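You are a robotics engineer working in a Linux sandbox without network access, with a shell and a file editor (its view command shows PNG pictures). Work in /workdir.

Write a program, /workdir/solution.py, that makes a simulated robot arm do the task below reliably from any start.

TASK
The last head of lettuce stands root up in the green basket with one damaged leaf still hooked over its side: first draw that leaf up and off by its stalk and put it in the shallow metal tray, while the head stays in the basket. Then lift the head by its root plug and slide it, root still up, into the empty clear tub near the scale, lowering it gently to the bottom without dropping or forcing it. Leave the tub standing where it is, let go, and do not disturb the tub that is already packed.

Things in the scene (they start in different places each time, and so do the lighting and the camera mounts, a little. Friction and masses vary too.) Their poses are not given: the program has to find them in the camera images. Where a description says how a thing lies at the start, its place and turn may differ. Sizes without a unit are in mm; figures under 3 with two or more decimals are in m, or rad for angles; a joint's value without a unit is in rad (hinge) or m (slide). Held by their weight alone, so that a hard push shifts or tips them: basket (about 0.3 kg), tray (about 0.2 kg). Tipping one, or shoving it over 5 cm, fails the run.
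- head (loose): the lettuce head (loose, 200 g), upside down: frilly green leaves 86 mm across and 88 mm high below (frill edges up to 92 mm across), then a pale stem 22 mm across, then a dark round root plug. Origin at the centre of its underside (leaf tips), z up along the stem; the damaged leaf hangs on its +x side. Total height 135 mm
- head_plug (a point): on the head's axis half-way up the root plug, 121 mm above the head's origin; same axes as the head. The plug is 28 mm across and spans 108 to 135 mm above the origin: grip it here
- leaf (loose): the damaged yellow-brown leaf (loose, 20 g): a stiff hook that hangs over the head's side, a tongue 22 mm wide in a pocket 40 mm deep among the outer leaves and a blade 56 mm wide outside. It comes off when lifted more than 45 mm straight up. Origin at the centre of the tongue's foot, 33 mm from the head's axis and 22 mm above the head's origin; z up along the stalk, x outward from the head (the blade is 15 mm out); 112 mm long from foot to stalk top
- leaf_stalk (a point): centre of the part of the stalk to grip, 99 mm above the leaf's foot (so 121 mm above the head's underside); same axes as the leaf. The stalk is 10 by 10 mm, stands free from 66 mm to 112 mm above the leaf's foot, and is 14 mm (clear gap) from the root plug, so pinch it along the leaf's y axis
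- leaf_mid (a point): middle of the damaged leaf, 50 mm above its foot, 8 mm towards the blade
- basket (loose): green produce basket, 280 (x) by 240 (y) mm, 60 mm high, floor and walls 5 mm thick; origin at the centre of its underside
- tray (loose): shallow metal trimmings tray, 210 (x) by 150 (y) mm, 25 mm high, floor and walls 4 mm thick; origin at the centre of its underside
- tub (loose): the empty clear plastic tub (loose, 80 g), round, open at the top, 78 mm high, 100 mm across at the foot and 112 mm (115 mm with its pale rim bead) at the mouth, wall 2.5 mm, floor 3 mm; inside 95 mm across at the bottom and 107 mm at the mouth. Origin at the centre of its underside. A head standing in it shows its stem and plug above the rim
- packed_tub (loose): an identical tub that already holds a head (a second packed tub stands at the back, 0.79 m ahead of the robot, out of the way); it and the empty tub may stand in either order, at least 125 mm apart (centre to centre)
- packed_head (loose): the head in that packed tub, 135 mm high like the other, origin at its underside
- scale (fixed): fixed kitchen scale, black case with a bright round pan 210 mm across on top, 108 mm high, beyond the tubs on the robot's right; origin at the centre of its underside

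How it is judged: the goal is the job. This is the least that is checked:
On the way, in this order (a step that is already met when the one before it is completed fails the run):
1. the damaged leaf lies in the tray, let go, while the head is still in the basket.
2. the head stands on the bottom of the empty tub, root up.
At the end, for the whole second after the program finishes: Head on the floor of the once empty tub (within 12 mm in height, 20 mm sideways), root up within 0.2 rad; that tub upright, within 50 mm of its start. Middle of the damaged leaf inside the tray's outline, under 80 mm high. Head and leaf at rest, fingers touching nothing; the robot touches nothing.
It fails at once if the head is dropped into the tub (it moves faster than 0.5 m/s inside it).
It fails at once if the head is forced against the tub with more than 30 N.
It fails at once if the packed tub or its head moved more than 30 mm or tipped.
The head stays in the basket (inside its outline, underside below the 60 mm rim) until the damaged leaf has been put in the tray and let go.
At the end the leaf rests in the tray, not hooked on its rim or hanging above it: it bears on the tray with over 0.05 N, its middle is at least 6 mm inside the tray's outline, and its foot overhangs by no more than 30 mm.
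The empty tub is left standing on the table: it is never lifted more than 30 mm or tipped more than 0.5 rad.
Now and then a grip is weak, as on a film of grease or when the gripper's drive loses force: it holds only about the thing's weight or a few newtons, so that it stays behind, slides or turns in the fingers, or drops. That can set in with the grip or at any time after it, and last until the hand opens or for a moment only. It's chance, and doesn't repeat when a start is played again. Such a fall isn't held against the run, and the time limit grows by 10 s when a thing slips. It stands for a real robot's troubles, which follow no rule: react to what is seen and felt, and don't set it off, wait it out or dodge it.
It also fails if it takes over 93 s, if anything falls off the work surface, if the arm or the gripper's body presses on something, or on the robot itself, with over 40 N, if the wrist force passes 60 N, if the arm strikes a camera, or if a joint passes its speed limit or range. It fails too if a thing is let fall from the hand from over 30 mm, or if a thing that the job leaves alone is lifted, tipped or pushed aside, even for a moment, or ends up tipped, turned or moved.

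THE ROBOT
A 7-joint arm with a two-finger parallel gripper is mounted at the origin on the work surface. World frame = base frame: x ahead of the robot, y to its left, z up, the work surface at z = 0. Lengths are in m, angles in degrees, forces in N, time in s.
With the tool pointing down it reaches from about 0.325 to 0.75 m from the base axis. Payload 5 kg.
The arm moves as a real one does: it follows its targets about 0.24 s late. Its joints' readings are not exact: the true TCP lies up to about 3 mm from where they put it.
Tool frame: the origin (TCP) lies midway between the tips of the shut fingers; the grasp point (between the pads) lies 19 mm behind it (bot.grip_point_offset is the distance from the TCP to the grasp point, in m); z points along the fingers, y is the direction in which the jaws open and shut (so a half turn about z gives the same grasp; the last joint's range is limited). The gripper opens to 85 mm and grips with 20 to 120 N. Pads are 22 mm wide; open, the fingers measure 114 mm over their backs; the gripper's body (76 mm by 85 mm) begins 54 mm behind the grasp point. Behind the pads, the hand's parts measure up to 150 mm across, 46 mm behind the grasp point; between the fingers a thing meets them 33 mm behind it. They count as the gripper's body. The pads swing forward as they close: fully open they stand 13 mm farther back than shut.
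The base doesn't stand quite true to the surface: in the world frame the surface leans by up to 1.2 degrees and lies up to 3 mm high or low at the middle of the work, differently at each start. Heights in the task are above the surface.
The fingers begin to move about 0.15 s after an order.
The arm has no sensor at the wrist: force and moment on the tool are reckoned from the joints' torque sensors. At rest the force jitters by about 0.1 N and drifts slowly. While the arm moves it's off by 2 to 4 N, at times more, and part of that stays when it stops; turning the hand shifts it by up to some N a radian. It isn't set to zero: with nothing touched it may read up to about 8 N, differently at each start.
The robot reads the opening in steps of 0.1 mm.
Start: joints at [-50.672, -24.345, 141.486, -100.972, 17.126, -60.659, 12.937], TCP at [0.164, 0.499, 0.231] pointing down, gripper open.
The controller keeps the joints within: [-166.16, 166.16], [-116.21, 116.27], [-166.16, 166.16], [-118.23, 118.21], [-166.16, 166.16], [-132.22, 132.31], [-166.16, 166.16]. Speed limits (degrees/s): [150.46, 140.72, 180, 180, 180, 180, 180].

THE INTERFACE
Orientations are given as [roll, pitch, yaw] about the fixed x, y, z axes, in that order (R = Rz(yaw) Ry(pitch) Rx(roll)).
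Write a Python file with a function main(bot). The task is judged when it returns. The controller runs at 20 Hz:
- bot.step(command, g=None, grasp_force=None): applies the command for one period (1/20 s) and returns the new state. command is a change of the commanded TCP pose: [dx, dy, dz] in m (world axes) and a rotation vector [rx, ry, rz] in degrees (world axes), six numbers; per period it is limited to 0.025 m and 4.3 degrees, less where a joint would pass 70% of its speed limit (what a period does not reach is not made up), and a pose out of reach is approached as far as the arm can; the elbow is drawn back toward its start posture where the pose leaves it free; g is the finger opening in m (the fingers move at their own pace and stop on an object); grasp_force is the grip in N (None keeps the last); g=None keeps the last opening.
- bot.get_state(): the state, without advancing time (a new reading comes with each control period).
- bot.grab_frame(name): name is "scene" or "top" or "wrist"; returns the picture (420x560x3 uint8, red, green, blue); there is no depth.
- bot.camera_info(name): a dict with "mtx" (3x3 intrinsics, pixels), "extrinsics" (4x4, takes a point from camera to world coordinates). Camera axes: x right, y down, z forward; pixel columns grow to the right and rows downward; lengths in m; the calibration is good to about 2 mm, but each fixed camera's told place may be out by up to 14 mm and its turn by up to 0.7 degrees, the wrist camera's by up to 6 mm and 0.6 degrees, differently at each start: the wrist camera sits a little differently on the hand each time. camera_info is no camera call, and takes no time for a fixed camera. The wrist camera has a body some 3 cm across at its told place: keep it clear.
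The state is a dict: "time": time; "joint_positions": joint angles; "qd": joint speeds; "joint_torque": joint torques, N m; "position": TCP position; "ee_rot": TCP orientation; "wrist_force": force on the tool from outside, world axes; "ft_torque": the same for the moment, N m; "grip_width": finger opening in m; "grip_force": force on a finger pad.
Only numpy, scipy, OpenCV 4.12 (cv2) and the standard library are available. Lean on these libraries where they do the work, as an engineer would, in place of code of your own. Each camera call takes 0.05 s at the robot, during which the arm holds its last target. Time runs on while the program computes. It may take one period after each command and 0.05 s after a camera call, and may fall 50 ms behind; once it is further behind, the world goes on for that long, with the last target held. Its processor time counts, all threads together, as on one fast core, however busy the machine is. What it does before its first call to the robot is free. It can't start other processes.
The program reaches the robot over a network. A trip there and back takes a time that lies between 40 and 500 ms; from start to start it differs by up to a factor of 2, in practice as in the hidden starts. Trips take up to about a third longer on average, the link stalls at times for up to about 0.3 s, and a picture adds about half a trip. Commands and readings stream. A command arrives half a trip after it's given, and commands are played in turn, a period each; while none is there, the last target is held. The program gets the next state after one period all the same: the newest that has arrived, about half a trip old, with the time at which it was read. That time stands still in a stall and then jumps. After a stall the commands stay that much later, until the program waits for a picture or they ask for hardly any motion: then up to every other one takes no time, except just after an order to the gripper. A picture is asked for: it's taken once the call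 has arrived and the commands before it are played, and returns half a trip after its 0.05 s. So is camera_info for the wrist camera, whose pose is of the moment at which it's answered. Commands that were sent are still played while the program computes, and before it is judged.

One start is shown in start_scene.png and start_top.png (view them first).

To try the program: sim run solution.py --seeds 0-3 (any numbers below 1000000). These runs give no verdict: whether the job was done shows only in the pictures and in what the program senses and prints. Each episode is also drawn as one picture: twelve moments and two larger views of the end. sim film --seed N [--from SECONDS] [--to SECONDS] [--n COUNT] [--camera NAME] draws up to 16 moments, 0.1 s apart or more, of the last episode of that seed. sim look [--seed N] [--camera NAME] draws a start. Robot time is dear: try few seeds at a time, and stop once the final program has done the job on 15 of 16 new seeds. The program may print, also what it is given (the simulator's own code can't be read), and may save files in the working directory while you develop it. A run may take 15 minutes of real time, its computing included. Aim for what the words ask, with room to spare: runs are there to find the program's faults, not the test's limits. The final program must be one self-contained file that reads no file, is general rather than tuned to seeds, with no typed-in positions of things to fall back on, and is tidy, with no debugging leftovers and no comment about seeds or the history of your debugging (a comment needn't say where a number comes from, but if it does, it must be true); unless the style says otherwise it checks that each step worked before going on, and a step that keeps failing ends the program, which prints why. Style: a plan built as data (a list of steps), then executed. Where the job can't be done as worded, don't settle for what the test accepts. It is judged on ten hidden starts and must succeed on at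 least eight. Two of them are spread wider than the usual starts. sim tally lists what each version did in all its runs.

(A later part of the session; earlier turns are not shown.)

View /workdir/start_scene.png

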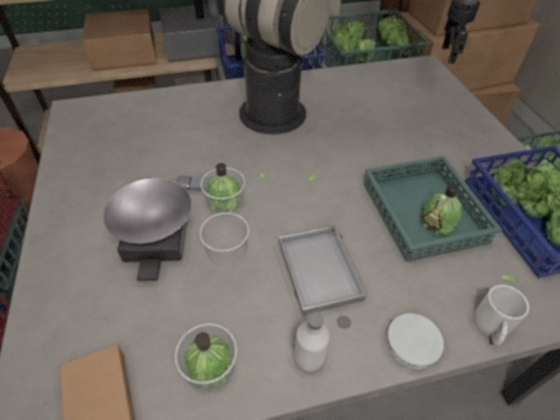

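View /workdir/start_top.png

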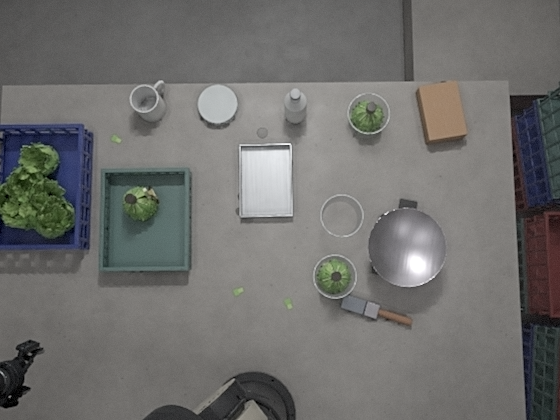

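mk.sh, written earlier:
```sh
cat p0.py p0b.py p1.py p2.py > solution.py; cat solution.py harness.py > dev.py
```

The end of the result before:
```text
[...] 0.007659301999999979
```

```bash
cd /workdir && cat mk.sh && cat p0.py p0b.py p0c.py
```

```bash
cd /workdir && cat p1.py; cat harness.py inj.py
```

```bash
cd /workdir && cat p2.py
```

```text
cat p0.py p0b.py p0c.py p1.py p2.py > solution.py; cat solution.py harness.py > dev.py
(cat dev.py inj.py; echo "WHAT='head'; SPAN=(30,62)") > ih.py; (cat dev.py inj.py; echo "WHAT='leaf'; SPAN=(38,60)") > il.py
"""Take the damaged leaf off the lettuce, lay it in the tray, then pack the head in the empty tub."""
from collections import Counter
from dataclasses import dataclass
from itertools import combinations, product
from typing import Callable, NamedTuple

import cv2
import numpy as np
from scipy.ndimage import map_coordinates
from scipy.optimize import least_squares
from scipy.spatial.transform import Rotation

cv2.setNumThreads(1)

# Sizes of the things (m).
BASKET_FLOOR, BASKET_RIM = 0.005, 0.060
TRAY_SIZE, TRAY_FLOOR, TRAY_RIM = (0.210, 0.150), 0.004, 0.025
TUB_FLOOR, TUB_RIM, BEAD_RADIUS = 0.003, 0.078, 0.0573
HEAD_HEIGHT, HEAD_RADIUS, PLUG_RADIUS, PLUG_MID = 0.135, 0.046, 0.014, 0.121
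BODY_MID = 0.045                     # height of the middle of the head's leaves
BODY_WAIST, WAIST_RADIUS = 0.057, 0.0425  # height and radius of their outline from above
STALK_OFFSET, STALK_MID, LEAF_LENGTH = 0.033, 0.099, 0.112

# The hand and the arm (m).
GRASP_BACK = 0.019                   # from the TCP back to the middle of the pads
HAND_LENGTH = 0.373                  # from the TCP back to the wrist joint
SHOULDER = np.array([0.0, 0.0, 0.363])
WRIST_REACH = (0.505, 0.770)         # distances from shoulder to wrist joint that suit the elbow
OPEN, STALK_OPENING, PLUG_OPENING = 0.085, 0.030, 0.054
GRIP_FORCE = 20.0

# The job.
WORK_CENTRE = np.array([0.5, 0.0, 0.0])
TRAVEL = 0.19                        # TCP height that clears everything in the work area
PLUG_GRASP = 0.123                   # height on the head at which it is held
PLUG_LEAN = np.radians(22)           # a leaning hand keeps joint 1 off its limit over the tubs
MAX_FAILURES = 3                     # of any one step

UP = np.array([0.0, 0.0, 1.0])
PERIOD = 0.05
TABLE_GREY = 150                   # pictures are balanced so that the table has this grey


class StepFailed(Exception):
    """A step did not do what it should."""


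def unit(v):
    return v / np.linalg.norm(v)


def heading(angle):
    return np.array([np.cos(angle), np.sin(angle), 0.0])


def bearing(v):
    return np.arctan2(v[1], v[0])


def wrap(angle):
    return (angle + np.pi) % (2 * np.pi) - np.pi


def at_height(p, z):
    return np.array([p[0], p[1], z])


def gap(a, b):
    """Horizontal distance."""
    return np.hypot(a[0] - b[0], a[1] - b[1])


def ring_points(centre, radius, z):
    return np.array([at_height(centre, z) + radius * heading(a) for a in np.linspace(0, 2 * np.pi, 20, endpoint=False)])


def hand_rotation(yaw, lean=0.0):
    """Fingers down, camera side toward yaw; a positive lean swings the fingertips toward yaw."""
    return Rotation.from_euler("xyz", [np.pi, -lean, yaw])


def tilt_to(axis):
    """The least rotation that takes the vertical to the axis."""
    return Rotation.from_quat([-axis[1], axis[0], 0.0, 1 + axis[2]])


def rigid(rotation, position):
    matrix = np.eye(4)
    matrix[:3, :3], matrix[:3, 3] = rotation.as_matrix(), position
    return matrix


def arc(start, end, share):
    """The point part of the way from start to end, swinging round the robot's base."""
    radius, angle, z = (a + share * (b - a) for a, b in
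                        zip(*((np.hypot(p[0], p[1]), bearing(p), p[2]) for p in (start, end))))
    return radius * heading(angle) + z * UP


class Pose(NamedTuple):
    """A pose of the TCP."""
    position: np.ndarray
    rotation: Rotation

    @classmethod
    def holding(cls, point, rotation):
        """The pose that has the point between the pads."""
        return cls(point + GRASP_BACK * rotation.apply(UP), rotation)

    @property
    def fingers(self):
        return self.rotation.apply(UP)

    @property
    def grasp(self):
        return self.position - GRASP_BACK * self.fingers

    @property
    def wrist(self):
        """The wrist joint, seen from the shoulder."""
        return self.position - HAND_LENGTH * self.fingers - SHOULDER

    @property
    def angles(self):
        """The rotation as a tilt (rotation vector) and a yaw within half a turn of the arm's bearing."""
        tilt = tilt_to(-self.fingers)
        yaw = bearing((tilt.inv() * self.rotation).apply([1, 0, 0]))
        return np.append(tilt.as_rotvec(), bearing(self.position) + wrap(yaw - bearing(self.position)))

    def moved(self, offset):
        return Pose(self.position + offset, self.rotation)

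    def at_height(self, z):
        return Pose(at_height(self.position, z), self.rotation)

    def local(self, points):
        return self.rotation.inv().apply(points - self.position)


# ---------------------------------------------------------------- pictures

@dataclass
class View:
    image: np.ndarray
    mtx: np.ndarray
    pose: np.ndarray

    def shifted(self, shift):
        return View(self.image, self.mtx, self.pose @ shift)

    def project(self, points):
        local = (np.asarray(points) - self.pose[:3, 3]) @ self.pose[:3, :3] @ self.mtx.T
        return local[..., :2] / local[..., 2:]

    def on_plane(self, pixels, z):
        pixels = np.asarray(pixels, float)
        rays = np.concatenate([pixels, np.ones_like(pixels[..., :1])], -1)
        rays = rays @ np.linalg.inv(self.mtx).T @ self.pose[:3, :3].T
        return self.pose[:3, 3] + rays * (z - self.pose[2, 3]) / rays[..., 2:]


class Map:
    """A view redrawn to scale on a level plane; rows run along the heading yaw."""

    def __init__(self, view, centre, half, cell, yaw=0.0):
        size = int(2 * half / cell) + 1
        rows, cols = cell * heading(yaw), cell * heading(yaw + np.pi / 2)
        self.cell, self.axes = cell, np.array([cols, rows])
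        self.origin = centre - (size - 1) / 2 * (rows + cols)
        plane = np.column_stack([cols, rows, self.origin - view.pose[:3, 3]])
        self.image = cv2.warpPerspective(
            view.image, view.mtx @ view.pose[:3, :3].T @ plane, (size, size),
            flags=cv2.INTER_LINEAR | cv2.WARP_INVERSE_MAP, borderMode=cv2.BORDER_REPLICATE)

    def point(self, pixel):
        return self.origin + np.asarray(pixel, float) @ self.axes

    def distances(self):
        """Of every cell from the middle."""
        return np.hypot(*(np.indices(self.image.shape[:2]) - len(self.image) // 2)) * self.cell

    def grey(self):
        return cv2.cvtColor(self.image, cv2.COLOR_RGB2GRAY).astype(np.float32)

    def disc(self, diameter):
        size = int(diameter / self.cell) | 1
        return cv2.getStructuringElement(cv2.MORPH_ELLIPSE, (size, size))


def balanced(image):
    """The picture with the light's tint and strength taken out, going by the grey table."""
    pixels = image[::4, ::4].reshape(-1, 1, 3)
    hue, saturation, value = cv2.cvtColor(pixels, cv2.COLOR_RGB2HSV)[:, 0].T
    teal = (hue > 68) & (hue < 100) & (saturation > 12)
    grey = pixels[(saturation < 40) & (value > 50) & (value < 240) & ~teal, 0]
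    if len(grey) < 500:
        return image
    scaled = image * (TABLE_GREY / np.median(grey, axis=0)).astype(np.float32)
    brightest = np.maximum.reduce(cv2.split(scaled))[..., None]
    return (scaled * (255 / np.maximum(brightest, 255))).round().astype(np.uint8)


def colour_mask(image, hue, saturation, value=25):
    hsv = cv2.cvtColor(image, cv2.COLOR_RGB2HSV)
    return cv2.inRange(hsv, (hue[0], saturation, value), (hue[1], 255, 255))


def lettuce_mask(image):
    return colour_mask(image, (36, 62), 50)


def pale_mask(image):
    """The cream of the leaf's stalk."""
    return cv2.inRange(cv2.cvtColor(image, cv2.COLOR_RGB2HSV), (22, 18, 70), (48, 66, 255))


def glare_mask(image):
    return cv2.inRange(cv2.cvtColor(image, cv2.COLOR_RGB2HSV), (0, 0, 185), (180, 20, 255))


def outlines(mask):
    """Outer contours, largest first."""
    found = cv2.findContours(mask, cv2.RETR_EXTERNAL, cv2.CHAIN_APPROX_NONE)[0]
    return sorted(found, key=cv2.contourArea, reverse=True)


def find_basket(view, centre):
    """Corners of the green basket's rim."""
    chart = Map(view, at_height(centre, BASKET_RIM), 0.65, 0.003)
    mask = cv2.morphologyEx(colour_mask(cv2.blur(chart.image, (3, 3)), (68, 98), 22), cv2.MORPH_OPEN, chart.disc(0.01))
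    for outline in outlines(cv2.morphologyEx(mask, cv2.MORPH_CLOSE, chart.disc(0.02))):
        box = cv2.minAreaRect(outline)
        if 0.20 < min(box[1]) * chart.cell and max(box[1]) * chart.cell < 0.34:
            return chart.point(cv2.boxPoints(box))
    raise StepFailed("the basket is not to be seen")


def find_heads(view, centre):
    """Centres of all single heads of lettuce."""
    chart = Map(view, at_height(centre, 0.055), 0.65, 0.003)
    mask = cv2.morphologyEx(lettuce_mask(chart.image), cv2.MORPH_CLOSE, chart.disc(0.012))
    circles = [cv2.minEnclosingCircle(o) for o in outlines(mask)
               if cv2.contourArea(o) * chart.cell ** 2 > 0.002]
    return [chart.point(c) for c, radius in circles if radius * chart.cell < 0.07]


def find_tray(view, centre, half, yaws, cell):
    """Centre and heading of the rectangle of the tray's size whose four sides all show as edges."""
    along, across = (int(round((s - 0.004) / 2 / cell)) for s in TRAY_SIZE)
    best = (0.0, None, None)
    for yaw in yaws:
        chart = Map(view, at_height(centre, TRAY_RIM), half, cell, yaw)
        grey = np.log(chart.grey() + 10)
        sides = []
        for axis, offset, length in ((0, along, across), (1, across, along)):
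            edge = np.minimum(np.abs(cv2.Sobel(grey, cv2.CV_32F, axis, 1 - axis)), 0.8)
            edge = cv2.blur(edge, (3, 2 * length + 1) if axis else (2 * length + 1, 3))
            sides += [np.roll(edge, shift, axis) for shift in (offset, -offset)]
        score = (sides[0] * sides[1] * sides[2] * sides[3])[along:-along, along:-along]
        _, peak, _, pixel = cv2.minMaxLoc(score)
        if peak > best[0]:
            best = (peak, chart.point(np.add(pixel, along)), yaw)
    if best[0] ** 0.25 < 0.15:
        raise StepFailed("the tray is not to be seen")
    return best[1], best[2]


def find_empty_tub(view, centre, half, cell):
    """Centre of the thin pale ring of the rim's size that has no lettuce in it."""
    chart = Map(view, at_height(centre, TUB_RIM), half, cell)
    ridge = cv2.morphologyEx(np.log(chart.grey() + 10), cv2.MORPH_TOPHAT, chart.disc(0.013))
    radius = BEAD_RADIUS / cell
    reach = int(radius) + 4
    distance = np.hypot(*np.mgrid[-reach:reach + 1, -reach:reach + 1])
    ring = np.exp(-((distance - radius) * cell / 0.003) ** 2)
    flanks = np.exp(-((abs(distance - radius) * cell - 0.008) / 0.003) ** 2)
    score = cv2.filter2D(np.minimum(ridge, 0.15), -1, ring / ring.sum() - flanks / flanks.sum())
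    green = cv2.blur(lettuce_mask(chart.image), (reach, reach))
    score[green > 50] = 0
    _, peak, _, pixel = cv2.minMaxLoc(score)
    if peak < 0.02:
        raise StepFailed("the empty tub is not to be seen")
    return chart.point(pixel)


def fit_circle(points, centre, radius, tolerance):
    fit = least_squares(lambda c: np.linalg.norm(points - c[:2], axis=1) - c[2],
                        [*centre, radius], loss="cauchy", f_scale=tolerance).x
    return fit[:2], fit[2]


def spoke_points(centre, radii):
    angles = np.linspace(0, 2 * np.pi, len(radii), endpoint=False)
    return centre + radii[:, None] * np.column_stack([np.cos(angles), np.sin(angles)])


def strongest_ring(spokes, centre, first):
    """The circle through the highest value of each spoke of a polar picture."""
    radii = first + np.argmax(spokes[:, first:], axis=1)
    return fit_circle(spoke_points(centre, radii), centre, np.median(radii), 1.0)


def measure_rim(view, guess):
    """Centre of the empty tub's rim; its height follows from its apparent size."""
    chart = Map(view, find_empty_tub(view, guess, 0.12, 0.002), 0.075, 0.0005)
    grey = np.log(chart.grey() + 10)
    ridge = cv2.GaussianBlur(grey, (0, 0), 2) - cv2.GaussianBlur(grey, (0, 0), 5)
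    middle, radius = len(grey) // 2, BEAD_RADIUS / chart.cell
    reach = int(1.1 * radius)
    spokes = cv2.warpPolar(ridge, (reach, 180), (middle, middle), reach, cv2.INTER_LINEAR)
    centre, seen_radius = strongest_ring(spokes, (middle, middle), int(0.9 * radius))
    eye = view.pose[:3, 3]
    return eye + (chart.point(centre) - eye) * radius / seen_radius


def find_plug(view, guess):
    """Where the line of sight to the middle of the plug's top meets the height of the guess."""
    chart = Map(view, guess, 0.075, 0.0005)
    red, green, blue = cv2.split(cv2.GaussianBlur(chart.image, (0, 0), 1.5).astype(np.float32) + 3)
    greenness = np.clip(np.maximum(green / red, 0.9 * green / blue), 0.95, 1.15)
    radius = 0.9 * PLUG_RADIUS / chart.cell
    reach = int(1.4 * radius)
    distance = np.hypot(*np.mgrid[-reach:reach + 1, -reach:reach + 1])
    inside, around = distance < radius, (distance > 1.1 * radius) & (distance < reach)
    score = cv2.filter2D((greenness < 1.04).astype(np.float32), -1, inside / inside.sum() - around / around.sum())
    leaves_near = cv2.blur(lettuce_mask(chart.image), (4 * reach, 4 * reach)) > 40
    _, peak, _, pixel = cv2.minMaxLoc(score * leaves_near * (chart.distances() < 0.055))
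    if peak < 0.45:
        raise StepFailed("the root plug is not to be seen")
    spokes = cv2.warpPolar(greenness, (reach, 72), pixel, reach, cv2.INTER_LINEAR)
    centre, _ = strongest_ring(cv2.Sobel(spokes, cv2.CV_32F, 1, 0, ksize=5), pixel, int(0.7 * radius))
    return chart.point(centre)


def find_stalk(views, plug):
    """The top of the standing stalk: the pale spot beside the plug that all views agree on."""
    charts = [Map(view, plug - 0.004 * UP, 0.07, 0.0005) for view in views]
    chart = charts[0]
    pale = np.min([pale_mask(c.image) | glare_mask(c.image) for c in charts], axis=0)
    score = cv2.GaussianBlur(pale.astype(np.float32) / 255, (0, 0), 0.004 / chart.cell)
    distance = chart.distances()
    score[(distance < STALK_OFFSET - 0.008) | (distance > STALK_OFFSET + 0.020)] = 0
    _, peak, _, pixel = cv2.minMaxLoc(score)
    return at_height(chart.point(pixel), plug[2]) if peak > 0.35 else None


def refine_mount(views, sightings):
    """The camera's small shift on the hand that makes all sightings of one point agree, and that point."""
    pixels = [view.project(point) for view, point in zip(views, sightings)]

    def misfit(x):
        shift = rigid(Rotation.from_rotvec(x[3:6]), x[:3])
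        errors = [(view.shifted(shift).project(x[6:]) - pixel) / 0.5 for view, pixel in zip(views, pixels)]
        return np.concatenate([x[:3] / 0.003, x[3:6] / np.radians(0.35), *errors])

    fit = least_squares(misfit, [*np.zeros(6), *np.mean(sightings, axis=0)], x_scale=0.001)
    if np.abs(fit.fun).max() > 5:
        raise StepFailed("the views of the root plug disagree")
    return rigid(Rotation.from_rotvec(fit.x[3:6]), fit.x[:3]), fit.x[6:]


def triangulate(views, pixels):
    """The point nearest to all lines of sight, and its greatest distance from any of them."""
    eyes = np.array([view.pose[:3, 3] for view in views])
    rays = [unit(view.on_plane(pixel, 0.0) - eye) for view, pixel, eye in zip(views, pixels, eyes)]
    across = np.array([np.eye(3) - np.outer(ray, ray) for ray in rays])
    point = np.linalg.lstsq(np.vstack(across), np.einsum("nij,nj->ni", across, eyes).ravel())[0]
    return point, max(np.linalg.norm(a @ (point - eye)) for a, eye in zip(across, eyes))


def centroid(mask_or_outline):
    moments = cv2.moments(mask_or_outline)
    return np.array([moments["m10"], moments["m01"]]) / moments["m00"]


def find_leaf(view, guess, half):
    """Middle of the leaf's blade and tip of its stalk, at the guess's height; None if it does not show."""
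    chart = Map(view, guess, half, 0.001)
    coloured = colour_mask(chart.image, (3, 33), 62, 35)
    pale = pale_mask(chart.image)
    whole = cv2.morphologyEx(coloured | pale, cv2.MORPH_CLOSE, chart.disc(0.003))
    count, labels = cv2.connectedComponents(cv2.morphologyEx(whole, cv2.MORPH_OPEN, chart.disc(0.006)))
    both = np.min([np.bincount(labels[mask > 0], minlength=count) for mask in (coloured, pale)], axis=0)
    both[np.bincount(labels.ravel()) * chart.cell ** 2 > 0.008] = 0
    if both.max() * chart.cell ** 2 < 0.00015:
        return None
    leaf = labels == both.argmax()
    blade = centroid(coloured * leaf)
    pixels = np.argwhere(leaf)[:, ::-1]
    distance = np.linalg.norm(pixels - blade, axis=1)
    tip = pixels[distance > distance.max() - 0.004 / chart.cell].mean(axis=0)
    return chart.point(blade), chart.point(tip)


def locate_fallen_leaf(views, guess):
    """The tip of the stalk, and the direction from there to the leaf's foot."""
    seen = [(view, find_leaf(view, guess, 0.14)) for view in views]
    seen = [(view, view.project(np.array(points))) for view, points in seen if points]
    for size in (3, 2):
        for group in combinations(seen, size):
            used, pixels = zip(*group)
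            (blade, _), (tip, miss) = (triangulate(used, p) for p in np.swapaxes(pixels, 0, 1))
            if miss < 0.004 and 0.055 < np.linalg.norm(blade - tip) < 0.095:
                return tip, unit(blade - tip)
    raise StepFailed("the fallen leaf does not show clearly")


def find_body(view, guess, half, others):
    """Outline, in the view, of the head of lettuce nearest to the guess, leaving out the other heads."""
    mask = lettuce_mask(view.image)
    for other in others:
        shell = np.vstack([ring_points(other, 0.050, z) for z in (0.0, 0.09)])
        cv2.fillConvexPoly(mask, cv2.convexHull(view.project(shell).clip(-1e4, 1e4).astype(np.int32)), 0)
    mask = cv2.morphologyEx(mask, cv2.MORPH_CLOSE, np.ones((5, 5), np.uint8))
    mask = cv2.morphologyEx(mask, cv2.MORPH_OPEN, np.ones((3, 3), np.uint8))
    hulls = [cv2.convexHull(o) for o in outlines(mask) if cv2.contourArea(o) > 1200]
    distances = [gap(view.on_plane(centroid(hull), guess[2]), guess) for hull in hulls]
    if not hulls or min(distances) > half:
        raise StepFailed("the head is not to be seen")
    return hulls[np.argmin(distances)]


def plug_likeness(view, hull):
    """High where a pixel is neither green, yellow nor teal, and either dark red-brown or amid the leaves."""
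    red, green, blue = cv2.split(cv2.GaussianBlur(view.image, (0, 0), 1.2).astype(np.float32) + 1)
    dull = (red > 0.97 * green) & (green < 1.15 * blue) & (green > 0.12 * TABLE_GREY)
    brown = np.clip((red / green - 1.01) / 0.03, 0, 1) * np.clip((0.95 - green / TABLE_GREY) / 0.2, 0, 1)
    return dull * cv2.fillConvexPoly(brown, hull, 1.0)


def locate_fallen_head(views, guess, others):
    """The middle of the root plug, and the head's axis toward it, whichever way the head lies."""
    hulls = [find_body(view, guess, 0.10, others) for view in views]
    body, _ = triangulate(views, [centroid(hull) for hull in hulls])
    offsets = np.mgrid[-0.09:0.09:0.003, -0.09:0.09:0.003, -0.06:0.09:0.003].reshape(3, -1).T
    places = body + offsets[abs(np.linalg.norm(offsets, axis=1) - (PLUG_MID - BODY_MID)) < 0.010]
    maps = [plug_likeness(view, hull) for view, hull in zip(views, hulls)]
    score = np.mean([map_coordinates(cv2.GaussianBlur(likeness, (0, 0), 7), view.project(places).T[::-1], order=1)
                     for view, likeness in zip(views, maps)], axis=0)
    if score.max() < 0.3:
        raise StepFailed("the root plug does not show clearly")
    plug = places[score.argmax()]
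    used, pixels = [], []
    for view, likeness in zip(views, maps):
        radius = 0.024 * view.mtx[0, 0] / np.linalg.norm(plug - view.pose[:3, 3])
        window = cv2.circle(np.zeros_like(likeness), view.project(plug).astype(int), int(radius), 1.0, -1)
        blob = ((likeness * window) > 0.5).astype(np.uint8)
        if blob.sum() > 0.5 * radius ** 2:
            used.append(view)
            pixels.append(centroid(blob))
    if len(used) > 1:
        refined, miss = triangulate(used, pixels)
        if miss < 0.004 and np.linalg.norm(refined - plug) < 0.015:
            plug = refined
    print("  dbg", score.max().round(2), len(used), np.linalg.norm(plug-body).round(3), body.round(3), (plug-places[score.argmax()]).round(3))
    axis = unit(plug - body)
    only_top_shows = np.clip((axis[2] - 0.8) / 0.15, 0, 1)
    return plug - only_top_shows * (HEAD_HEIGHT - PLUG_MID) * axis, axis


def measure_body(view, expected):
    """Centre of an upright head's outline from above; its height follows from its apparent size."""
    chart = Map(view, expected, 0.07, 0.0005)
    _, green, blue = cv2.split(chart.image)
    mask = cv2.morphologyEx((green > 1.25 * blue + 4).astype(np.uint8), cv2.MORPH_OPEN, chart.disc(0.002))
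    centre, radius = np.full(2, len(mask) // 2), WAIST_RADIUS / chart.cell
    for slack in (0.3, 0.2, 0.15):
        reach = int((1 + slack) * radius)
        spokes = cv2.warpPolar(mask, (reach, 180), centre.tolist(), reach, cv2.INTER_NEAREST | cv2.WARP_FILL_OUTLIERS)
        radii = np.max(np.where(spokes > 0, np.arange(reach), 0), axis=1)
        rim = spoke_points(centre, radii)[(radii > (1 - slack) * radius) & (radii < reach - 1)]
        if len(rim) < 50:
            raise StepFailed("the head does not show upright where it should be")
        centre, radius = fit_circle(rim, centre, radius, 0.002 / chart.cell)
    eye = view.pose[:3, 3]
    return eye + (chart.point(centre) - eye) * WAIST_RADIUS / (radius * chart.cell)
```

```text


# ---------------------------------------------------------------- the arm

class Arm:
    """Smooth TCP moves, the gripper and the cameras."""

    def __init__(self, bot):
        self.bot = bot
        self.state = bot.get_state()
        self.target = self.pose
        self.held_width = None
        told = bot.camera_info("wrist")
        self.wrist_mtx = np.array(told["mtx"])
        self.mount = np.linalg.inv(self.matrix) @ told["extrinsics"]

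    @property
    def position(self):
        return np.array(self.state["position"])

    @property
    def pose(self):
        return Pose(self.position, Rotation.from_euler("xyz", self.state["ee_rot"], degrees=True))

    @property
    def matrix(self):
        return rigid(self.pose.rotation, self.position)

    @property
    def time(self):
        return self.state["time"]

    def tick(self, target=None, **grip):
        """One control period toward the target, watching that whatever is held is still there."""
        command = np.zeros(6)
        if target is not None:
            command[:3] = target.position - self.target.position
            command[3:] = (target.rotation * self.target.rotation.inv()).as_rotvec(degrees=True)
            self.target = target
        self.state = self.bot.step(command, **grip)
        if self.held_width and self.state["grip_width"] < self.held_width / 2:
            self.held_width = None
            raise StepFailed("it slipped out of the fingers")

    def glide(self, goal, speed=0.4, rate=78.0):
        """Send a smooth move with the given top speed (m/s) and rate of turn (degrees/s)."""
        start, angles = self.target.position, self.target.angles
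        turn = goal.angles - angles
        distance, angle = np.linalg.norm(goal.position - start), np.degrees(np.linalg.norm(turn))
        seconds = max(np.pi / 2 * max(distance / speed, angle / rate), 2.0 * np.sqrt(distance))
        for phase in np.linspace(0, np.pi, int(seconds / PERIOD) + 2)[1:]:
            share = (1 - np.cos(phase)) / 2
            *tilt, yaw = angles + share * turn
            self.tick(Pose(arc(start, goal.position, share), Rotation.from_rotvec(tilt) * hand_rotation(yaw)))

    def settle(self, tolerance):
        """Wait for the arm to reach its target. If it comes to rest elsewhere, that becomes the target."""
        began = moved = self.time
        anchor = self.position
        while True:
            twist = (self.pose.rotation * self.target.rotation.inv()).magnitude()
            if np.linalg.norm(self.position - self.target.position) < tolerance and twist < 6 * tolerance:
                return True
            if np.linalg.norm(self.position - anchor) > 0.001:
                anchor, moved = self.position, self.time
            if self.time - began > 3.0 or (self.time - began > 1.3 and self.time - moved > 0.35):
                self.target = self.pose
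                return False
            self.tick()

    def move(self, goal, speed=0.4, rate=78.0, tolerance=0.0015):
        """Glide and arrive, making up for motion that the controller dropped at a joint's limit."""
        for _ in range(2):
            self.glide(goal, speed, rate)
            if self.settle(tolerance):
                return
            speed, rate = min(speed, 0.1), min(rate, 30.0)
        if np.linalg.norm(self.position - goal.position) > tolerance + 0.002:
            raise StepFailed(f"the arm cannot reach {goal.position.round(3)}")

    def upward_force(self):
        readings = []
        for _ in range(4):
            self.tick()
            readings.append(self.state["wrist_force"][2])
        return np.mean(readings)

    def feel_down(self, lowest, speed, limit, ease=0.0):
        """Lower the hand until something pushes back with limit newtons, then ease off; True if it did.

        The target never leads the arm by more than a short time's travel, so a stalled link cannot
        drive the hand into what it touches."""
        rest, lead = self.upward_force(), 0.0003 + 0.62 * speed
        deadline = self.time + 2.0 + 2.0 * (self.position[2] - lowest) / speed
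        while self.position[2] > lowest + 0.001 and self.time < deadline:
            if self.state["wrist_force"][2] - rest > limit:
                self.glide(self.target.at_height(max(self.position[2], self.target.position[2]) + ease))
                return True
            height = self.target.position[2]
            self.tick(self.target.at_height(min(height, max(lowest, height - speed * PERIOD,
                                                            self.position[2] - lead))))
        return False

    def set_opening(self, width):
        self.held_width = None
        self.tick(g=width)

    def release(self, width):
        self.set_opening(width)
        began = self.time
        while self.state["grip_width"] < width - 0.003:
            if self.time - began > 2.5:
                raise StepFailed("the fingers do not open")
            self.tick()

    def grip(self, least, most, force=GRIP_FORCE):
        """Close on something that should be between least and most wide."""
        self.tick(g=0.0, grasp_force=force)
        began = changed = self.time
        first = width = self.state["grip_width"]
        while self.time - began < 2.5 and (first - width < 0.002 or self.time - changed < 0.2):
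            self.tick()
            if abs(self.state["grip_width"] - width) > 0.0004:
                width, changed = self.state["grip_width"], self.time
        if not least < width < most:
            raise StepFailed(f"the fingers closed to {width * 1000:.0f} mm")
        self.held_width = width

    def look(self, name="wrist"):
        image = balanced(self.bot.grab_frame(name))
        self.state = self.bot.get_state()
        if name == "wrist":
            return View(image, self.wrist_mtx, self.matrix @ self.mount)
        told = self.bot.camera_info(name)
        return View(image, np.array(told["mtx"]), np.array(told["extrinsics"]))

    def look_from(self, pose):
        """A wrist picture from the pose, or from as near to it as the arm reaches."""
        wrist = pose.wrist
        nearest, farthest = np.sqrt(np.square(WRIST_REACH) - wrist[2] ** 2)
        radius = np.hypot(*wrist[:2])
        self.glide(pose.moved((np.clip(radius, nearest, farthest) - radius) * heading(bearing(wrist))))
        self.settle(0.003)
        return self.look()


import pickle,traceback
np.set_printoptions(precision=3,suppress=True)
_log=[];_views=[];_jobs=[]
def _wrap():
    t0,l0,j0,c0=Arm.tick,Arm.look,Job.__init__,choose
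    def tick(self,*a,**k):
        try: t0(self,*a,**k)
        finally: _log.append((self.target.position,self.target.rotation.as_rotvec(),self.state))
    def look(self,*a):
        v=l0(self,*a); _views.append((self.time,v.image,v.mtx,v.pose,self.matrix)); return v
    def init(self,bot): _jobs.append(self); j0(self,bot)
    Arm.tick,Arm.look,Job.__init__=tick,look,init
_wrap(); _main=main
def main(bot):
    try: _main(bot)
    except Exception: print(traceback.format_exc())
    j=_jobs[0]; d={k:v for k,v in vars(j).items() if isinstance(v,(np.ndarray,float,list)) or k.startswith('fallen')}
    n='d/r_%d_%d.pkl'%tuple(j.head_start[:2]*1000)
    q=np.array([x[2]['joint_positions'] for x in _log])
    print(n,'qmin',q.min(0).round(),'qmax',q.max(0).round(),{k:d.get(k) for k in ('table','tub','fallen_leaf','fallen_head') if k in d})
    pickle.dump((_log,_views,d),open(n,'wb'))


def _inject():
    t0=Arm.tick; st=dict(n=0,at=None,k=0)
    def tick(self,target=None,**g):
        j=_jobs[0]
        if self.held_width and (self.held_width>.02)==(WHAT=='head') and st['k']==0:
            if st['at'] is None: st['at']=np.random.default_rng(int(j.head_start[0]*100)).integers(*SPAN)
            st['n']+=1
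            if st['n']>=st['at']: st['k']=1; print('  inject',st['at'],self.position); g=dict(g=self.held_width+.012)
        elif 0<st['k']<6:
            st['k']+=1
            if st['k']==6: g=dict(g=0.0)
        t0(self,target,**g)
    Arm.tick=tick
_inject()
```

```text


# ---------------------------------------------------------------- choosing poses

class Option(NamedTuple):
    """A pose to work in, how far the hand must be able to rise from it, and how little it is liked."""
    cost: float
    pose: Pose
    rise: float = 0.09


def reach_excess(pose):
    """How far (m, roughly) the pose takes the elbow, joint 1 or joint 7 past their comfortable ranges."""
    wrist = pose.wrist
    distance = np.linalg.norm(wrist)
    least_bearing = np.radians(np.interp(np.hypot(*wrist[:2]), [0.45, 0.75], [-40, -19]))
    twist = bearing(wrist) - pose.angles[3]
    return max(0.0, WRIST_REACH[0] - distance, distance - WRIST_REACH[1], 0.5 * (least_bearing - bearing(wrist)),
               0.3 * (twist - np.radians(135)), 0.3 * (np.radians(-135) - twist))


def hand_clearance(pose, opening, obstacles):
    """Least distance from the obstacle points to boxes round fingers, knuckles, body, camera and arm."""
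    boxes = [((0, 0, -0.019), (0.012, opening / 2 + 0.012, 0.019)),
             ((0, 0, -0.049), (0.018, opening / 2 + 0.028, 0.011)),
             ((0, 0, -0.083), (0.020, 0.075, 0.023)),
             ((0, 0, -0.120), (0.038, 0.043, 0.047)),
             ((0.068, 0.011, -0.142), (0.020, 0.020, 0.020)),
             ((0, 0, -0.235), (0.048, 0.048, 0.070)),
             ((0, 0, -0.380), (0.100, 0.100, 0.080))]
    local = pose.local(obstacles)
    return min(np.linalg.norm(np.maximum(np.abs(local - middle) - half, 0), axis=1).min() for middle, half in boxes)


def fingertip_droop(pose, opening):
    """How far the lowest corner of the open fingertips lies below the TCP."""
    return np.abs(pose.rotation.as_matrix()[2, :2]) @ [0.011, opening / 2 + 0.008]


def choose(options, opening, obstacles):
    """The best liked pose, counting strained reach and scant clearance against it."""
    best_cost, best = np.inf, None
    for cost, pose, rise in sorted(options, key=lambda option: option.cost):
        if cost >= best_cost:
            break
        excess = max(reach_excess(pose), reach_excess(pose.moved(rise * UP)))
        cost += 60 * excess
        if excess < 0.06 and cost < best_cost:
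            clearance = hand_clearance(pose, opening, obstacles)
            cost += 100 * max(0.0, 0.018 - clearance)
            if clearance > 0.001 and cost < best_cost:
                best_cost, best = cost, pose
    if best is None:
        raise StepFailed("no pose is both within reach and clear")
    return best


def standing_stalk_grips(grasp, outward):
    for (rank, lean), flip in product(enumerate((-8, 0, -16, -24, 8, -32, 16)), (0, 1)):
        rotation = hand_rotation(bearing(outward), np.radians(lean)) * Rotation.from_rotvec(flip * np.pi * UP)
        yield Option(0.05 * rank + flip, Pose.holding(grasp, rotation))


def fallen_stalk_grips(tip, along, floor):
    """Grips with the fingertips just past the stalk, or just over the floor."""
    for flip, skew, lean, roll in product((0, 180), (0, -25, 25), (0, -18, 18, -35, 35), (0, -14, 14, -24, 24)):
        rotation = (hand_rotation(bearing(along) + np.radians(flip + skew), np.radians(lean))
                    * Rotation.from_rotvec([roll, 0, 0], degrees=True))
        for inset in (0.018, 0.034, 0.008):
            pose = Pose(tip + inset * along + 0.010 * rotation.apply(UP), rotation)
            height = max(pose.position[2], floor + 0.004 + fingertip_droop(pose, STALK_OPENING))
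            cost = abs(inset - 0.018) * 20 + abs(skew) / 50 + abs(lean) / 60 + abs(roll) / 15
            yield Option(cost + 100 * (height - pose.position[2]), pose.at_height(height), 0.14)


def tray_margin(points, tray, tray_yaw):
    """How far the outermost of the points lies inside the tray's outline."""
    local = (np.atleast_2d(points) - tray) @ np.array([heading(tray_yaw), heading(tray_yaw + np.pi / 2)]).T
    return (np.array(TRAY_SIZE) / 2 - np.abs(local)).min()


def leaf_layings(floor, tray_yaw, leaf_in_hand):
    """Poses that bring the leaf down on the tray's floor, the flatter and the farther from its walls the better."""
    for yaw, lean in product(np.arange(-150, 151, 10), (55, 48, 40, 30, 15, 0, -15, -30, -45)):
        rotation = hand_rotation(np.radians(yaw), np.radians(lean))
        foot, tip = rotation.apply(leaf_in_hand)
        lowest = min(foot[2] - 0.006, tip[2] - 0.006, -0.013)
        along = unit(at_height(foot - tip, 0))
        for slide in (0.0, -0.025, 0.025):
            landing = floor + slide * heading(tray_yaw) + 0.050 * along
            margin = min(tray_margin([landing, landing - LEAF_LENGTH * along], floor, tray_yaw), 0.025)
            fall = (foot[2] + tip[2]) / 2 - lowest
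            cost = 30 * fall - 10 * margin + 2 * abs(slide) + abs(yaw + 105) / 400 + 0.3 * (lean < 0)
            yield Option(cost, Pose(landing - at_height(foot, lowest), rotation))


def upright_head_holds(base):
    """Holds on the plug of a head standing on base, with the hand leaning across the arm."""
    for turn in range(55, 126, 5):
        rotation = hand_rotation(bearing(base) - np.radians(turn), PLUG_LEAN)
        yield Option(abs(turn - 90) / 100, Pose.holding(base + PLUG_GRASP * UP, rotation), 0.11)


def fallen_head_grips(plug, axis, floor):
    """Grips with the jaws square to the head's axis, the more nearly along it the better."""
    for spin, lean in product(range(0, 360, 15), (0, -20, 20, -35, 35, -50, 50, -65, 65, -80, 80, -92, 92)):
        rotation = tilt_to(axis) * hand_rotation(np.radians(spin), np.radians(lean))
        jaws_slope, fingers_slope = rotation.as_matrix()[2, 1:]
        for shallower in (0.0, 0.010):
            pose = Pose.holding(plug - shallower * rotation.apply(UP), rotation)
            if fingers_slope < -0.45 and pose.position[2] - fingertip_droop(pose, PLUG_OPENING) > floor:
                cost = abs(lean) / 90 + abs(jaws_slope) + 0.8 * (1 + fingers_slope) + 50 * shallower
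                yield Option(cost, pose, 0.24 - plug[2])


def head_standings(spots, head_in_hand, present):
    """Poses that stand the head on one of the spots, upright or near enough for it to right itself."""
    base, plug = head_in_hand
    lean = np.clip(np.arctan2(plug[0] - base[0], base[2] - plug[2]), -1.35, 1.35)
    for (rank, spot), yaw in product(enumerate(spots), np.radians(np.arange(-150, 181, 15))):
        rotation = hand_rotation(yaw, lean)
        pose = Pose(spot + PLUG_MID * UP - rotation.apply(plug), rotation)
        yield Option(0.1 * rank + 0.2 * np.linalg.norm(pose.angles - present.angles), pose)


def detours(start, end, others, clearance):
    """Points to pass through so as to keep clear of the others on the way from start to end."""
    way = np.array([arc(start, end, share) for share in np.linspace(0, 1, 40)])
    points = []
    for other in sorted(others, key=lambda other: gap(other, start)):
        nearest = np.argmin([gap(point, other) for point in way])
        if 0 < nearest < len(way) - 1 and gap(way[nearest], other) < clearance:
            side = clearance * unit(at_height(way[nearest] - other, 0))
            if np.hypot(*(other + side)[:2]) < 0.42:
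                side = -side
            points.append(other + side)
    return points


def wall_points(corners, heights):
    """Points along a closed outline, at each of the heights."""
    line = np.concatenate([np.linspace(a, b, int(gap(a, b) / 0.015) + 2)
                           for a, b in zip(corners, np.roll(corners, 1, axis=0))])
    return np.concatenate([line * [1, 1, 0] + z * UP for z in heights])


# ---------------------------------------------------------------- the job

class Job:
    """What is known about the scene, and the steps that act on it."""

    def __init__(self, bot):
        self.arm = Arm(bot)
        self.leaf_at = "head"      # head, lost, fallen, hand or tray
        self.head_at = "standing"  # standing, lost, fallen, hand or tub
        self.tub_measured = False
        self.tray_disturbed = False
        self.last_seen = None      # where to begin looking for what was lost

    # ---- the scene

    def floor_at(self, point):
        """Height of whatever flat floor lies under the point."""
        height = self.table
        if self.tub_measured:
            share = np.clip(gap(point, self.head_start) / gap(self.tub, self.head_start), 0, 1)
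            height += share * (self.tub[2] - TUB_RIM - self.table)
        if self.in_basket(point):
            return height + BASKET_FLOOR
        return height + TRAY_FLOOR * (tray_margin(point, self.tray, self.tray_yaw) > 0)

    def support_at(self, point):
        """Height of the floor under the point, or of a rim beside it that the fingertips could land on."""
        points = self.obstacles(False)
        near = (np.hypot(*(points - point)[:, :2].T) < 0.035) & (points[:, 2] < point[2] + 0.010)
        return points[near, 2].max(initial=self.floor_at(point))

    def in_basket(self, point):
        return cv2.pointPolygonTest(self.basket[:, :2].astype(np.float32), point[:2].tolist(), False) > 0

    def obstacles(self, head=True):
        """Points on the things in the work area, and on a fence that stands for the clutter beyond it."""
        along, across = (size / 2 * heading(self.tray_yaw + a) for size, a in zip(TRAY_SIZE, (0, np.pi / 2)))
        tray = self.tray + np.array([along + across, along - across, -along - across, across - along])
        inner = self.basket + 0.09 * (self.basket.mean(axis=0) - self.basket)
        points = [wall_points(self.basket, (BASKET_RIM,)), wall_points(inner, (BASKET_RIM,)),
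                  wall_points(tray, (TRAY_RIM,)),
                  ring_points(self.tub, BEAD_RADIUS, TUB_RIM)]
        for other in self.packed:
            points += [ring_points(other, BEAD_RADIUS, TUB_RIM), ring_points(other, PLUG_RADIUS, HEAD_HEIGHT + 0.005)]
        if head:
            points += [ring_points(self.plug, HEAD_RADIUS, z) for z in (0.04, 0.08)]
            points.append(ring_points(self.plug, PLUG_RADIUS, HEAD_HEIGHT + BASKET_FLOOR))
        hull = cv2.convexHull(np.concatenate([ring_points(p, 0.07, 0)[:, :2] for p in (*self.basket, *tray, self.tub)])
                              .astype(np.float32))[:, 0]
        fence = wall_points(np.pad(hull, ((0, 0), (0, 1))), (0.08, 0.15))
        points.append(fence[(np.hypot(fence[:, 0], fence[:, 1]) > 0.66) | (abs(fence[:, 1]) > 0.42)])
        return np.concatenate(points) + self.table * UP

    def survey(self):
        view = self.arm.look("top")
        self.basket = find_basket(view, WORK_CENTRE)
        heads = sorted(find_heads(view, WORK_CENTRE), key=lambda head: gap(head, self.basket.mean(axis=0)))
        if not heads or not self.in_basket(heads[0]):
            raise StepFailed("no head is to be seen in the basket")
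        self.head_start, self.packed = heads[0], heads[1:]
        self.plug = at_height(heads[0], BASKET_FLOOR + HEAD_HEIGHT)
        self.tray, self.tray_yaw = find_tray(view, WORK_CENTRE, 0.45, np.radians(np.arange(-90, 90, 3)), 0.003)
        self.tub = find_empty_tub(view, WORK_CENTRE, 0.55, 0.0025)

    def view_plug(self):
        """Three wrist views round the plug of the standing head, and where it shows in each."""
        views, sightings = [], []
        for turn, back in ((70, 0.065), (45, 0.0), (-50, 0.0)):
            guess = sightings[-1] if sightings else self.plug
            yaw = bearing(self.plug) + np.radians(turn)
            views.append(self.arm.look_from(Pose(at_height(guess, TRAVEL) - back * heading(yaw), hand_rotation(yaw))))
            sightings.append(find_plug(views[-1], guess))
        return views, sightings

    def measure_head(self):
        """Find plug and stalk, and use the plug to correct the wrist camera's mount and the top view."""
        views, sightings = self.view_plug()
        shift, plug = refine_mount(views, sightings)
        self.stalk = find_stalk([view.shifted(shift) for view in views], plug)
        if self.stalk is None or abs(plug[2] - self.plug[2]) > 0.025:
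            raise StepFailed("the leaf's stalk is not to be seen beside the plug")
        self.arm.mount = self.arm.mount @ shift
        offset = at_height(plug - self.plug, 0)
        self.plug, self.table = plug, plug[2] - HEAD_HEIGHT - BASKET_FLOOR
        self.basket, self.tray, self.tub = (p + offset for p in (self.basket, self.tray, self.tub))
        self.packed = [p + offset for p in self.packed]

    def look_down_on(self, point, height=TRAVEL, back=0.045, outward=0.0):
        yaw = bearing(point) - np.radians(95)
        position = at_height(point, self.table + height) - back * heading(yaw) + outward * heading(bearing(point))
        return self.arm.look_from(Pose(position, hand_rotation(yaw)))

    def views_across(self, point):
        """Three views of something on the table, from places far enough apart to give its height."""
        middle = np.clip(np.hypot(*point[:2]), 0.52, 0.66) - np.hypot(*point[:2])
        return [self.look_down_on(point, 0.21, back, middle + outward)
                for back, outward in ((0.025, -0.065), (0.06, 0.0), (0.025, 0.065))]

    def measure_tray(self):
        view = self.look_down_on(self.tray)
        turns = np.radians(np.arange(-12, 13) if self.tray_disturbed else np.arange(-4, 5))
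        self.tray, self.tray_yaw = find_tray(view, at_height(self.tray, 0), 0.16, self.tray_yaw + turns, 0.0015)
        return view

    def measure_tub(self):
        hold = choose(upright_head_holds(at_height(self.tub, self.table)), PLUG_OPENING, self.obstacles(False))
        self.tub = measure_rim(self.arm.look_from(hold.at_height(self.table + 0.18)), self.tub)
        if abs(self.tub[2] - TUB_RIM - self.table) > 0.025:
            raise StepFailed("the tub's rim is not at the height of a standing tub")
        self.tub_measured = True

    def withdraw(self):
        """Open the hand and take it up, clear of everything."""
        arm = self.arm
        if arm.target.position[2] < self.table + TRAVEL - 0.02:
            arm.release(min(arm.state["grip_width"] + 0.02, OPEN))
            arm.glide(arm.target.at_height(self.table + TRAVEL), speed=0.2)
        arm.set_opening(OPEN)

    def reach_down(self, pose, support, opening):
        """Go to the pose, by feel where the fingertips come near the support, and stop if they touch."""
        arm = self.arm
        lowest_safe = support + 0.008 + fingertip_droop(pose, opening)
        arm.move(pose.at_height(max(pose.position[2], lowest_safe)), speed=0.12)
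        if pose.position[2] < lowest_safe:
            arm.feel_down(pose.position[2], 0.0018, 3.0, ease=0.0025)
            arm.settle(0.001)

    # ---- the leaf

    def grip_stalk(self):
        arm = self.arm
        outward = unit(self.stalk - self.plug)
        foot = self.plug + STALK_OFFSET * outward - LEAF_LENGTH * UP
        grasp = foot + (self.stalk - foot) * STALK_MID / LEAF_LENGTH
        pose = choose(standing_stalk_grips(grasp, outward), STALK_OPENING, self.obstacles(False))
        self.leaf_in_hand = pose.local(np.array([foot, self.stalk]))
        arm.set_opening(STALK_OPENING)
        arm.move(pose.moved(0.06 * UP), tolerance=0.006)
        arm.move(pose, speed=0.10)
        arm.grip(0.006, 0.016)
        self.leaf_at = "hand"

    def grip_fallen_stalk(self):
        arm = self.arm
        tip, along = self.fallen_leaf
        middle = tip + 0.018 * along
        support = self.support_at(middle)
        pose = choose(fallen_stalk_grips(tip, along, support), STALK_OPENING, self.obstacles(self.head_at == "standing"))
        arm.set_opening(STALK_OPENING)
        arm.move(pose.at_height(max(pose.position[2] + 0.06, TRAVEL - 0.02)), tolerance=0.006)
        self.reach_down(pose.at_height(min(pose.position[2], middle[2] - 0.012)), support, STALK_OPENING)
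        self.leaf_in_hand = arm.target.local(np.array([tip + LEAF_LENGTH * along, tip]))
        arm.grip(0.006, 0.020)
        self.leaf_at = "hand"

    def draw_leaf(self):
        arm = self.arm
        arm.glide(arm.target.moved(0.055 * UP), speed=0.09)
        arm.glide(arm.target.at_height(self.table + TRAVEL + 0.01))

    def lay_leaf(self):
        arm = self.arm
        self.measure_tray()
        floor = at_height(self.tray, self.floor_at(self.tray))
        pose = choose(leaf_layings(floor, self.tray_yaw, self.leaf_in_hand), STALK_OPENING,
                      self.obstacles(self.head_at == "standing"))
        arm.glide(pose.moved(0.09 * UP), rate=60)
        arm.move(pose.moved(0.028 * UP), tolerance=0.003)
        arm.feel_down(pose.position[2] - 0.004, 0.025, 4.5)
        arm.release(STALK_OPENING)
        arm.glide(arm.target.moved(0.09 * UP))
        arm.set_opening(OPEN)

    def leaf_lies_in_tray(self):
        view = self.measure_tray()
        seen = find_leaf(view, at_height(self.tray, self.table + 0.015), 0.2)
        if seen is None:
            return False
        blade, tip = seen
        return (tray_margin(tip, self.tray, self.tray_yaw) > 0.0
                and tray_margin(blade, self.tray, self.tray_yaw) > 0.018)

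    def check_leaf(self):
        if not self.leaf_lies_in_tray():
            raise StepFailed("the leaf does not lie within the tray")
        self.leaf_at, self.tray_disturbed = "tray", False

    def search_for_leaf(self):
        for spot in (self.last_seen, self.tray, self.plug):
            seen = find_leaf(self.look_down_on(spot, 0.26), at_height(spot, self.table + 0.02), 0.22)
            if seen:
                return seen
        raise StepFailed("the leaf is not to be seen")

    def leaf_hangs_on_head(self):
        views, sightings = self.view_plug()
        self.plug = np.mean(sightings, axis=0)
        self.stalk = find_stalk(views, self.plug)
        return self.stalk is not None

    def seek_leaf(self):
        self.withdraw()
        by_head = self.head_at == "standing" and gap(self.last_seen, self.plug) < 0.07
        if by_head and self.leaf_hangs_on_head():
            self.leaf_at = "head"
            return
        blade, tip = self.search_for_leaf()
        if tray_margin([blade, tip], self.tray, self.tray_yaw) > -0.01 and self.leaf_lies_in_tray():
            self.leaf_at = "tray"
            return
        self.last_seen = (blade + tip) / 2
        self.fallen_leaf = locate_fallen_leaf(self.views_across(self.last_seen), self.last_seen)
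        self.leaf_at = "fallen"

    def lose_leaf(self):
        if self.leaf_at != "lost":
            self.leaf_at, self.last_seen = "lost", self.arm.position

    # ---- the head

    def hold_over(self, base):
        return choose(upright_head_holds(base), PLUG_OPENING, self.obstacles(False))

    def sight_upright_head(self, view, guess):
        """The top of the plug of a head that stands upright near the guess, and the height of its outline."""
        plug = find_plug(view, guess)
        waist = plug - (HEAD_HEIGHT - BODY_WAIST) * UP
        body = measure_body(view, waist)
        if gap(view.on_plane(view.project(body), waist[2]), plug) > 0.011:
            raise StepFailed("the head does not stand upright")
        return plug, body[2]

    def grip_plug(self):
        arm = self.arm
        hold = self.hold_over(self.plug - HEAD_HEIGHT * UP)
        self.plug, _ = self.sight_upright_head(arm.look_from(hold.moved(0.07 * UP)), self.plug)
        pose = Pose.holding(self.plug - (HEAD_HEIGHT - PLUG_GRASP) * UP, hold.rotation)
        arm.set_opening(PLUG_OPENING)
        arm.move(pose.moved(0.05 * UP), tolerance=0.01)
        arm.move(pose, speed=0.10)
        arm.grip(0.023, 0.033)
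        self.head_at = "hand"

    def lift_head(self):
        arm = self.arm
        start = arm.target
        arm.glide(start.at_height(max(start.position[2], self.tub[2] + 0.035) + 0.10), speed=0.15)
        if arm.state["grip_force"] < GRIP_FORCE / 2:
            arm.move(start.moved(0.004 * UP), speed=0.12)
            arm.release(PLUG_OPENING)
            raise StepFailed("the grip went weak, so the head was put back")

    def carry_head(self):
        arm = self.arm
        base = self.tub - (TUB_RIM - TUB_FLOOR) * UP
        self.seat = self.hold_over(base)
        for point in detours(arm.target.grasp, base, self.packed, 0.11):
            arm.glide(self.hold_over(at_height(point, base[2] + 0.10)), speed=0.3)
        arm.move(self.seat.moved(0.10 * UP), speed=0.3)

    def sight_held_head(self):
        """Where the outline of the head is, from the grasp point; it shows any slide or turn in the fingers."""
        view = self.arm.look()
        grasp = self.arm.pose.grasp
        return measure_body(view, grasp - (PLUG_GRASP - BODY_WAIST) * UP) - grasp

    def descend_to(self, height, hang, speed):
        """Lower the head to that height over the tub's floor, allowing amply for a slide in the fingers."""
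        slid = np.linalg.norm(hang) - (PLUG_GRASP - BODY_WAIST)
        allowance = slid + 0.004 if slid > 0.003 else 0.0
        if self.arm.feel_down(self.seat.position[2] + height + allowance, speed, 8.0):
            self.arm.move(self.seat.moved(0.10 * UP), speed=0.1)
            raise StepFailed("the head caught on the tub")

    def lower_head(self):
        arm = self.arm
        hang = self.sight_held_head()
        print("  dbg hang", hang * 1000)
        if gap(hang, [0, 0]) > 0.005:
            self.seat = Pose.holding(self.seat.grasp, tilt_to(-unit(hang)).inv() * self.seat.rotation)
            arm.move(self.seat.moved(0.10 * UP))
        self.descend_to(0.025, hang, speed=0.05)
        self.descend_to(0.0065, self.sight_held_head(), speed=0.025)
        touched = arm.feel_down(self.seat.position[2] - 0.012, 0.0013, 2.7, ease=0.001)
        print("  dbg touch", touched, (arm.position - self.seat.position) * 1000)
        arm.release(PLUG_OPENING + 0.006)
        arm.glide(arm.target.moved(0.075 * UP), speed=0.15)
        arm.set_opening(OPEN)

    def check_head(self):
        top = self.tub + (HEAD_HEIGHT + TUB_FLOOR - TUB_RIM) * UP
        plug, waist = self.sight_upright_head(self.arm.look_from(self.arm.target), top)
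        sunk = waist - (top[2] - HEAD_HEIGHT + BODY_WAIST)
        print("  dbg final", (plug - top) * 1000, sunk * 1000)
        if gap(plug, top) > 0.035 or sunk > 0.02:
            raise StepFailed("the head does not stand in the tub")
        self.head_at = "tub"

    def search_for_head(self):
        for spot in (self.last_seen, self.tray, self.head_start):
            view = self.look_down_on(spot, 0.26)
            guess = at_height(spot, self.table + BODY_MID)
            try:
                return view.on_plane(centroid(find_body(view, guess, 0.2, self.packed)), guess[2])
            except StepFailed:
                continue
        raise StepFailed("the head is not to be seen")

    def seek_head(self):
        self.withdraw()
        self.last_seen = body = self.search_for_head()
        plug, axis = self.fallen_head = locate_fallen_head(self.views_across(body), body, self.packed)
        self.tray_disturbed |= tray_margin(body, self.tray, self.tray_yaw) > -0.1
        in_tub = gap(body, self.tub) < 0.04 and plug[2] < self.tub[2] + 0.075
        upright = axis[2] > np.cos(np.radians(10))
        if upright and in_tub:
            self.head_at = "tub"
            return
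        self.plug = at_height(plug, self.floor_at(plug) + HEAD_HEIGHT)
        self.head_at = "standing" if upright and abs(plug[2] - self.plug[2]) < 0.025 else "fallen"
        self.tub_measured &= gap(body, self.tub) > 0.16

    def grip_fallen_head(self):
        arm = self.arm
        plug, axis = self.fallen_head
        support = self.support_at(plug - PLUG_RADIUS * UP)
        pose = choose(fallen_head_grips(plug, axis, support), PLUG_OPENING, self.obstacles(False))
        before = pose.moved(-0.045 * pose.fingers)
        arm.set_opening(PLUG_OPENING)
        arm.glide(before.at_height(max(before.position[2], TRAVEL - 0.02)), rate=70)
        arm.move(before, speed=0.25, tolerance=0.006)
        self.reach_down(pose, support, PLUG_OPENING)
        arm.grip(0.019, 0.036, force=2 * GRIP_FORCE)
        self.head_in_hand = arm.target.local(np.array([plug - PLUG_MID * axis, plug]))
        self.head_at = "hand"

    def stand_head(self):
        """Turn the head root up and stand it on the basket's floor, to be taken from there as at first."""
        arm = self.arm
        middle = self.basket.mean(axis=0)
        spots = [middle, *(middle + 0.28 * (corner - middle) for corner in self.basket)]
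        spots = [at_height(spot, self.floor_at(spot) + 0.013) for spot in spots]
        pose = choose(head_standings(spots, self.head_in_hand, arm.target), PLUG_OPENING, self.obstacles(False))
        arm.glide(arm.target.at_height(self.table + 0.22), speed=0.25)
        arm.move(pose.moved(0.09 * UP), speed=0.3, rate=70, tolerance=0.008)
        arm.move(pose, speed=0.15, tolerance=0.002)
        arm.release(OPEN - 0.015)
        arm.glide(pose.moved(0.05 * UP - 0.04 * pose.fingers), speed=0.2)
        arm.set_opening(OPEN)
        self.plug = at_height(pose.grasp, self.floor_at(pose.grasp) + HEAD_HEIGHT)
        self.head_at = "standing"

    def lose_head(self):
        if self.head_at != "lost":
            self.head_at, self.last_seen = "lost", self.arm.position


# ---------------------------------------------------------------- the plan

class Step(NamedTuple):
    """A step is passed over unless it is due. If it fails with the hand empty, `lose` notes what
    has to be looked for and the plan resumes at `resume`; otherwise the step is tried again."""
    name: str
    action: Callable
    due: Callable = lambda job: True
    lose: Callable = None
    resume: str = None


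LEAF = dict(lose=Job.lose_leaf, resume="look for the leaf")
HEAD = dict(lose=Job.lose_head, resume="look for the head")

PLAN = [
    Step("survey the table", Job.survey),
    Step("measure the head and the stalk", Job.measure_head),
    Step("look for the leaf", Job.seek_leaf, lambda job: job.leaf_at == "lost", **LEAF),
    Step("grip the stalk", Job.grip_stalk, lambda job: job.leaf_at == "head", **LEAF),
    Step("grip the fallen leaf", Job.grip_fallen_stalk, lambda job: job.leaf_at == "fallen", **LEAF),
    Step("draw the leaf up", Job.draw_leaf, lambda job: job.leaf_at == "hand", **LEAF),
    Step("lay the leaf in the tray", Job.lay_leaf, lambda job: job.leaf_at == "hand", **LEAF),
    Step("check the leaf", Job.check_leaf, lambda job: job.leaf_at == "hand", **LEAF),
    Step("look for the head", Job.seek_head, lambda job: job.head_at == "lost", **HEAD),
    Step("measure the tub", Job.measure_tub, lambda job: job.head_at != "tub" and not job.tub_measured),
    Step("grip the fallen head", Job.grip_fallen_head, lambda job: job.head_at == "fallen", **HEAD),
    Step("stand the head up", Job.stand_head, lambda job: job.head_at == "hand", **HEAD),
    Step("grip the plug", Job.grip_plug, lambda job: job.head_at == "standing", **HEAD),
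    Step("lift the head", Job.lift_head, lambda job: job.head_at == "hand", **HEAD),
    Step("carry the head to the tub", Job.carry_head, lambda job: job.head_at == "hand", **HEAD),
    Step("lower the head and let go", Job.lower_head, lambda job: job.head_at == "hand", **HEAD),
    Step("check the head", Job.check_head, lambda job: job.head_at == "hand", **HEAD),
    Step("check the leaf again", Job.check_leaf, lambda job: job.tray_disturbed, **LEAF),
]


def execute(plan, job):
    names = [step.name for step in plan]
    failures = Counter()
    index = 0
    while index < len(plan):
        step = plan[index]
        try:
            if step.due(job):
                step.action(job)
                print(f"{job.arm.time:5.1f} s  {step.name}: done")
            index += 1
        except StepFailed as reason:
            print(f"{job.arm.time:5.1f} s  {step.name}: failed, {reason}")
            failures[step.name] += 1
            if failures[step.name] == MAX_FAILURES:
                print(f"Giving up: '{step.name}' keeps failing ({reason}).")
                return
            if step.lose and not job.arm.held_width:
                step.lose(job)
                index = names.index(step.resume)
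    print("The leaf lies in the tray and the head stands in the tub.")


def main(bot):
    execute(PLAN, Job(bot))
```

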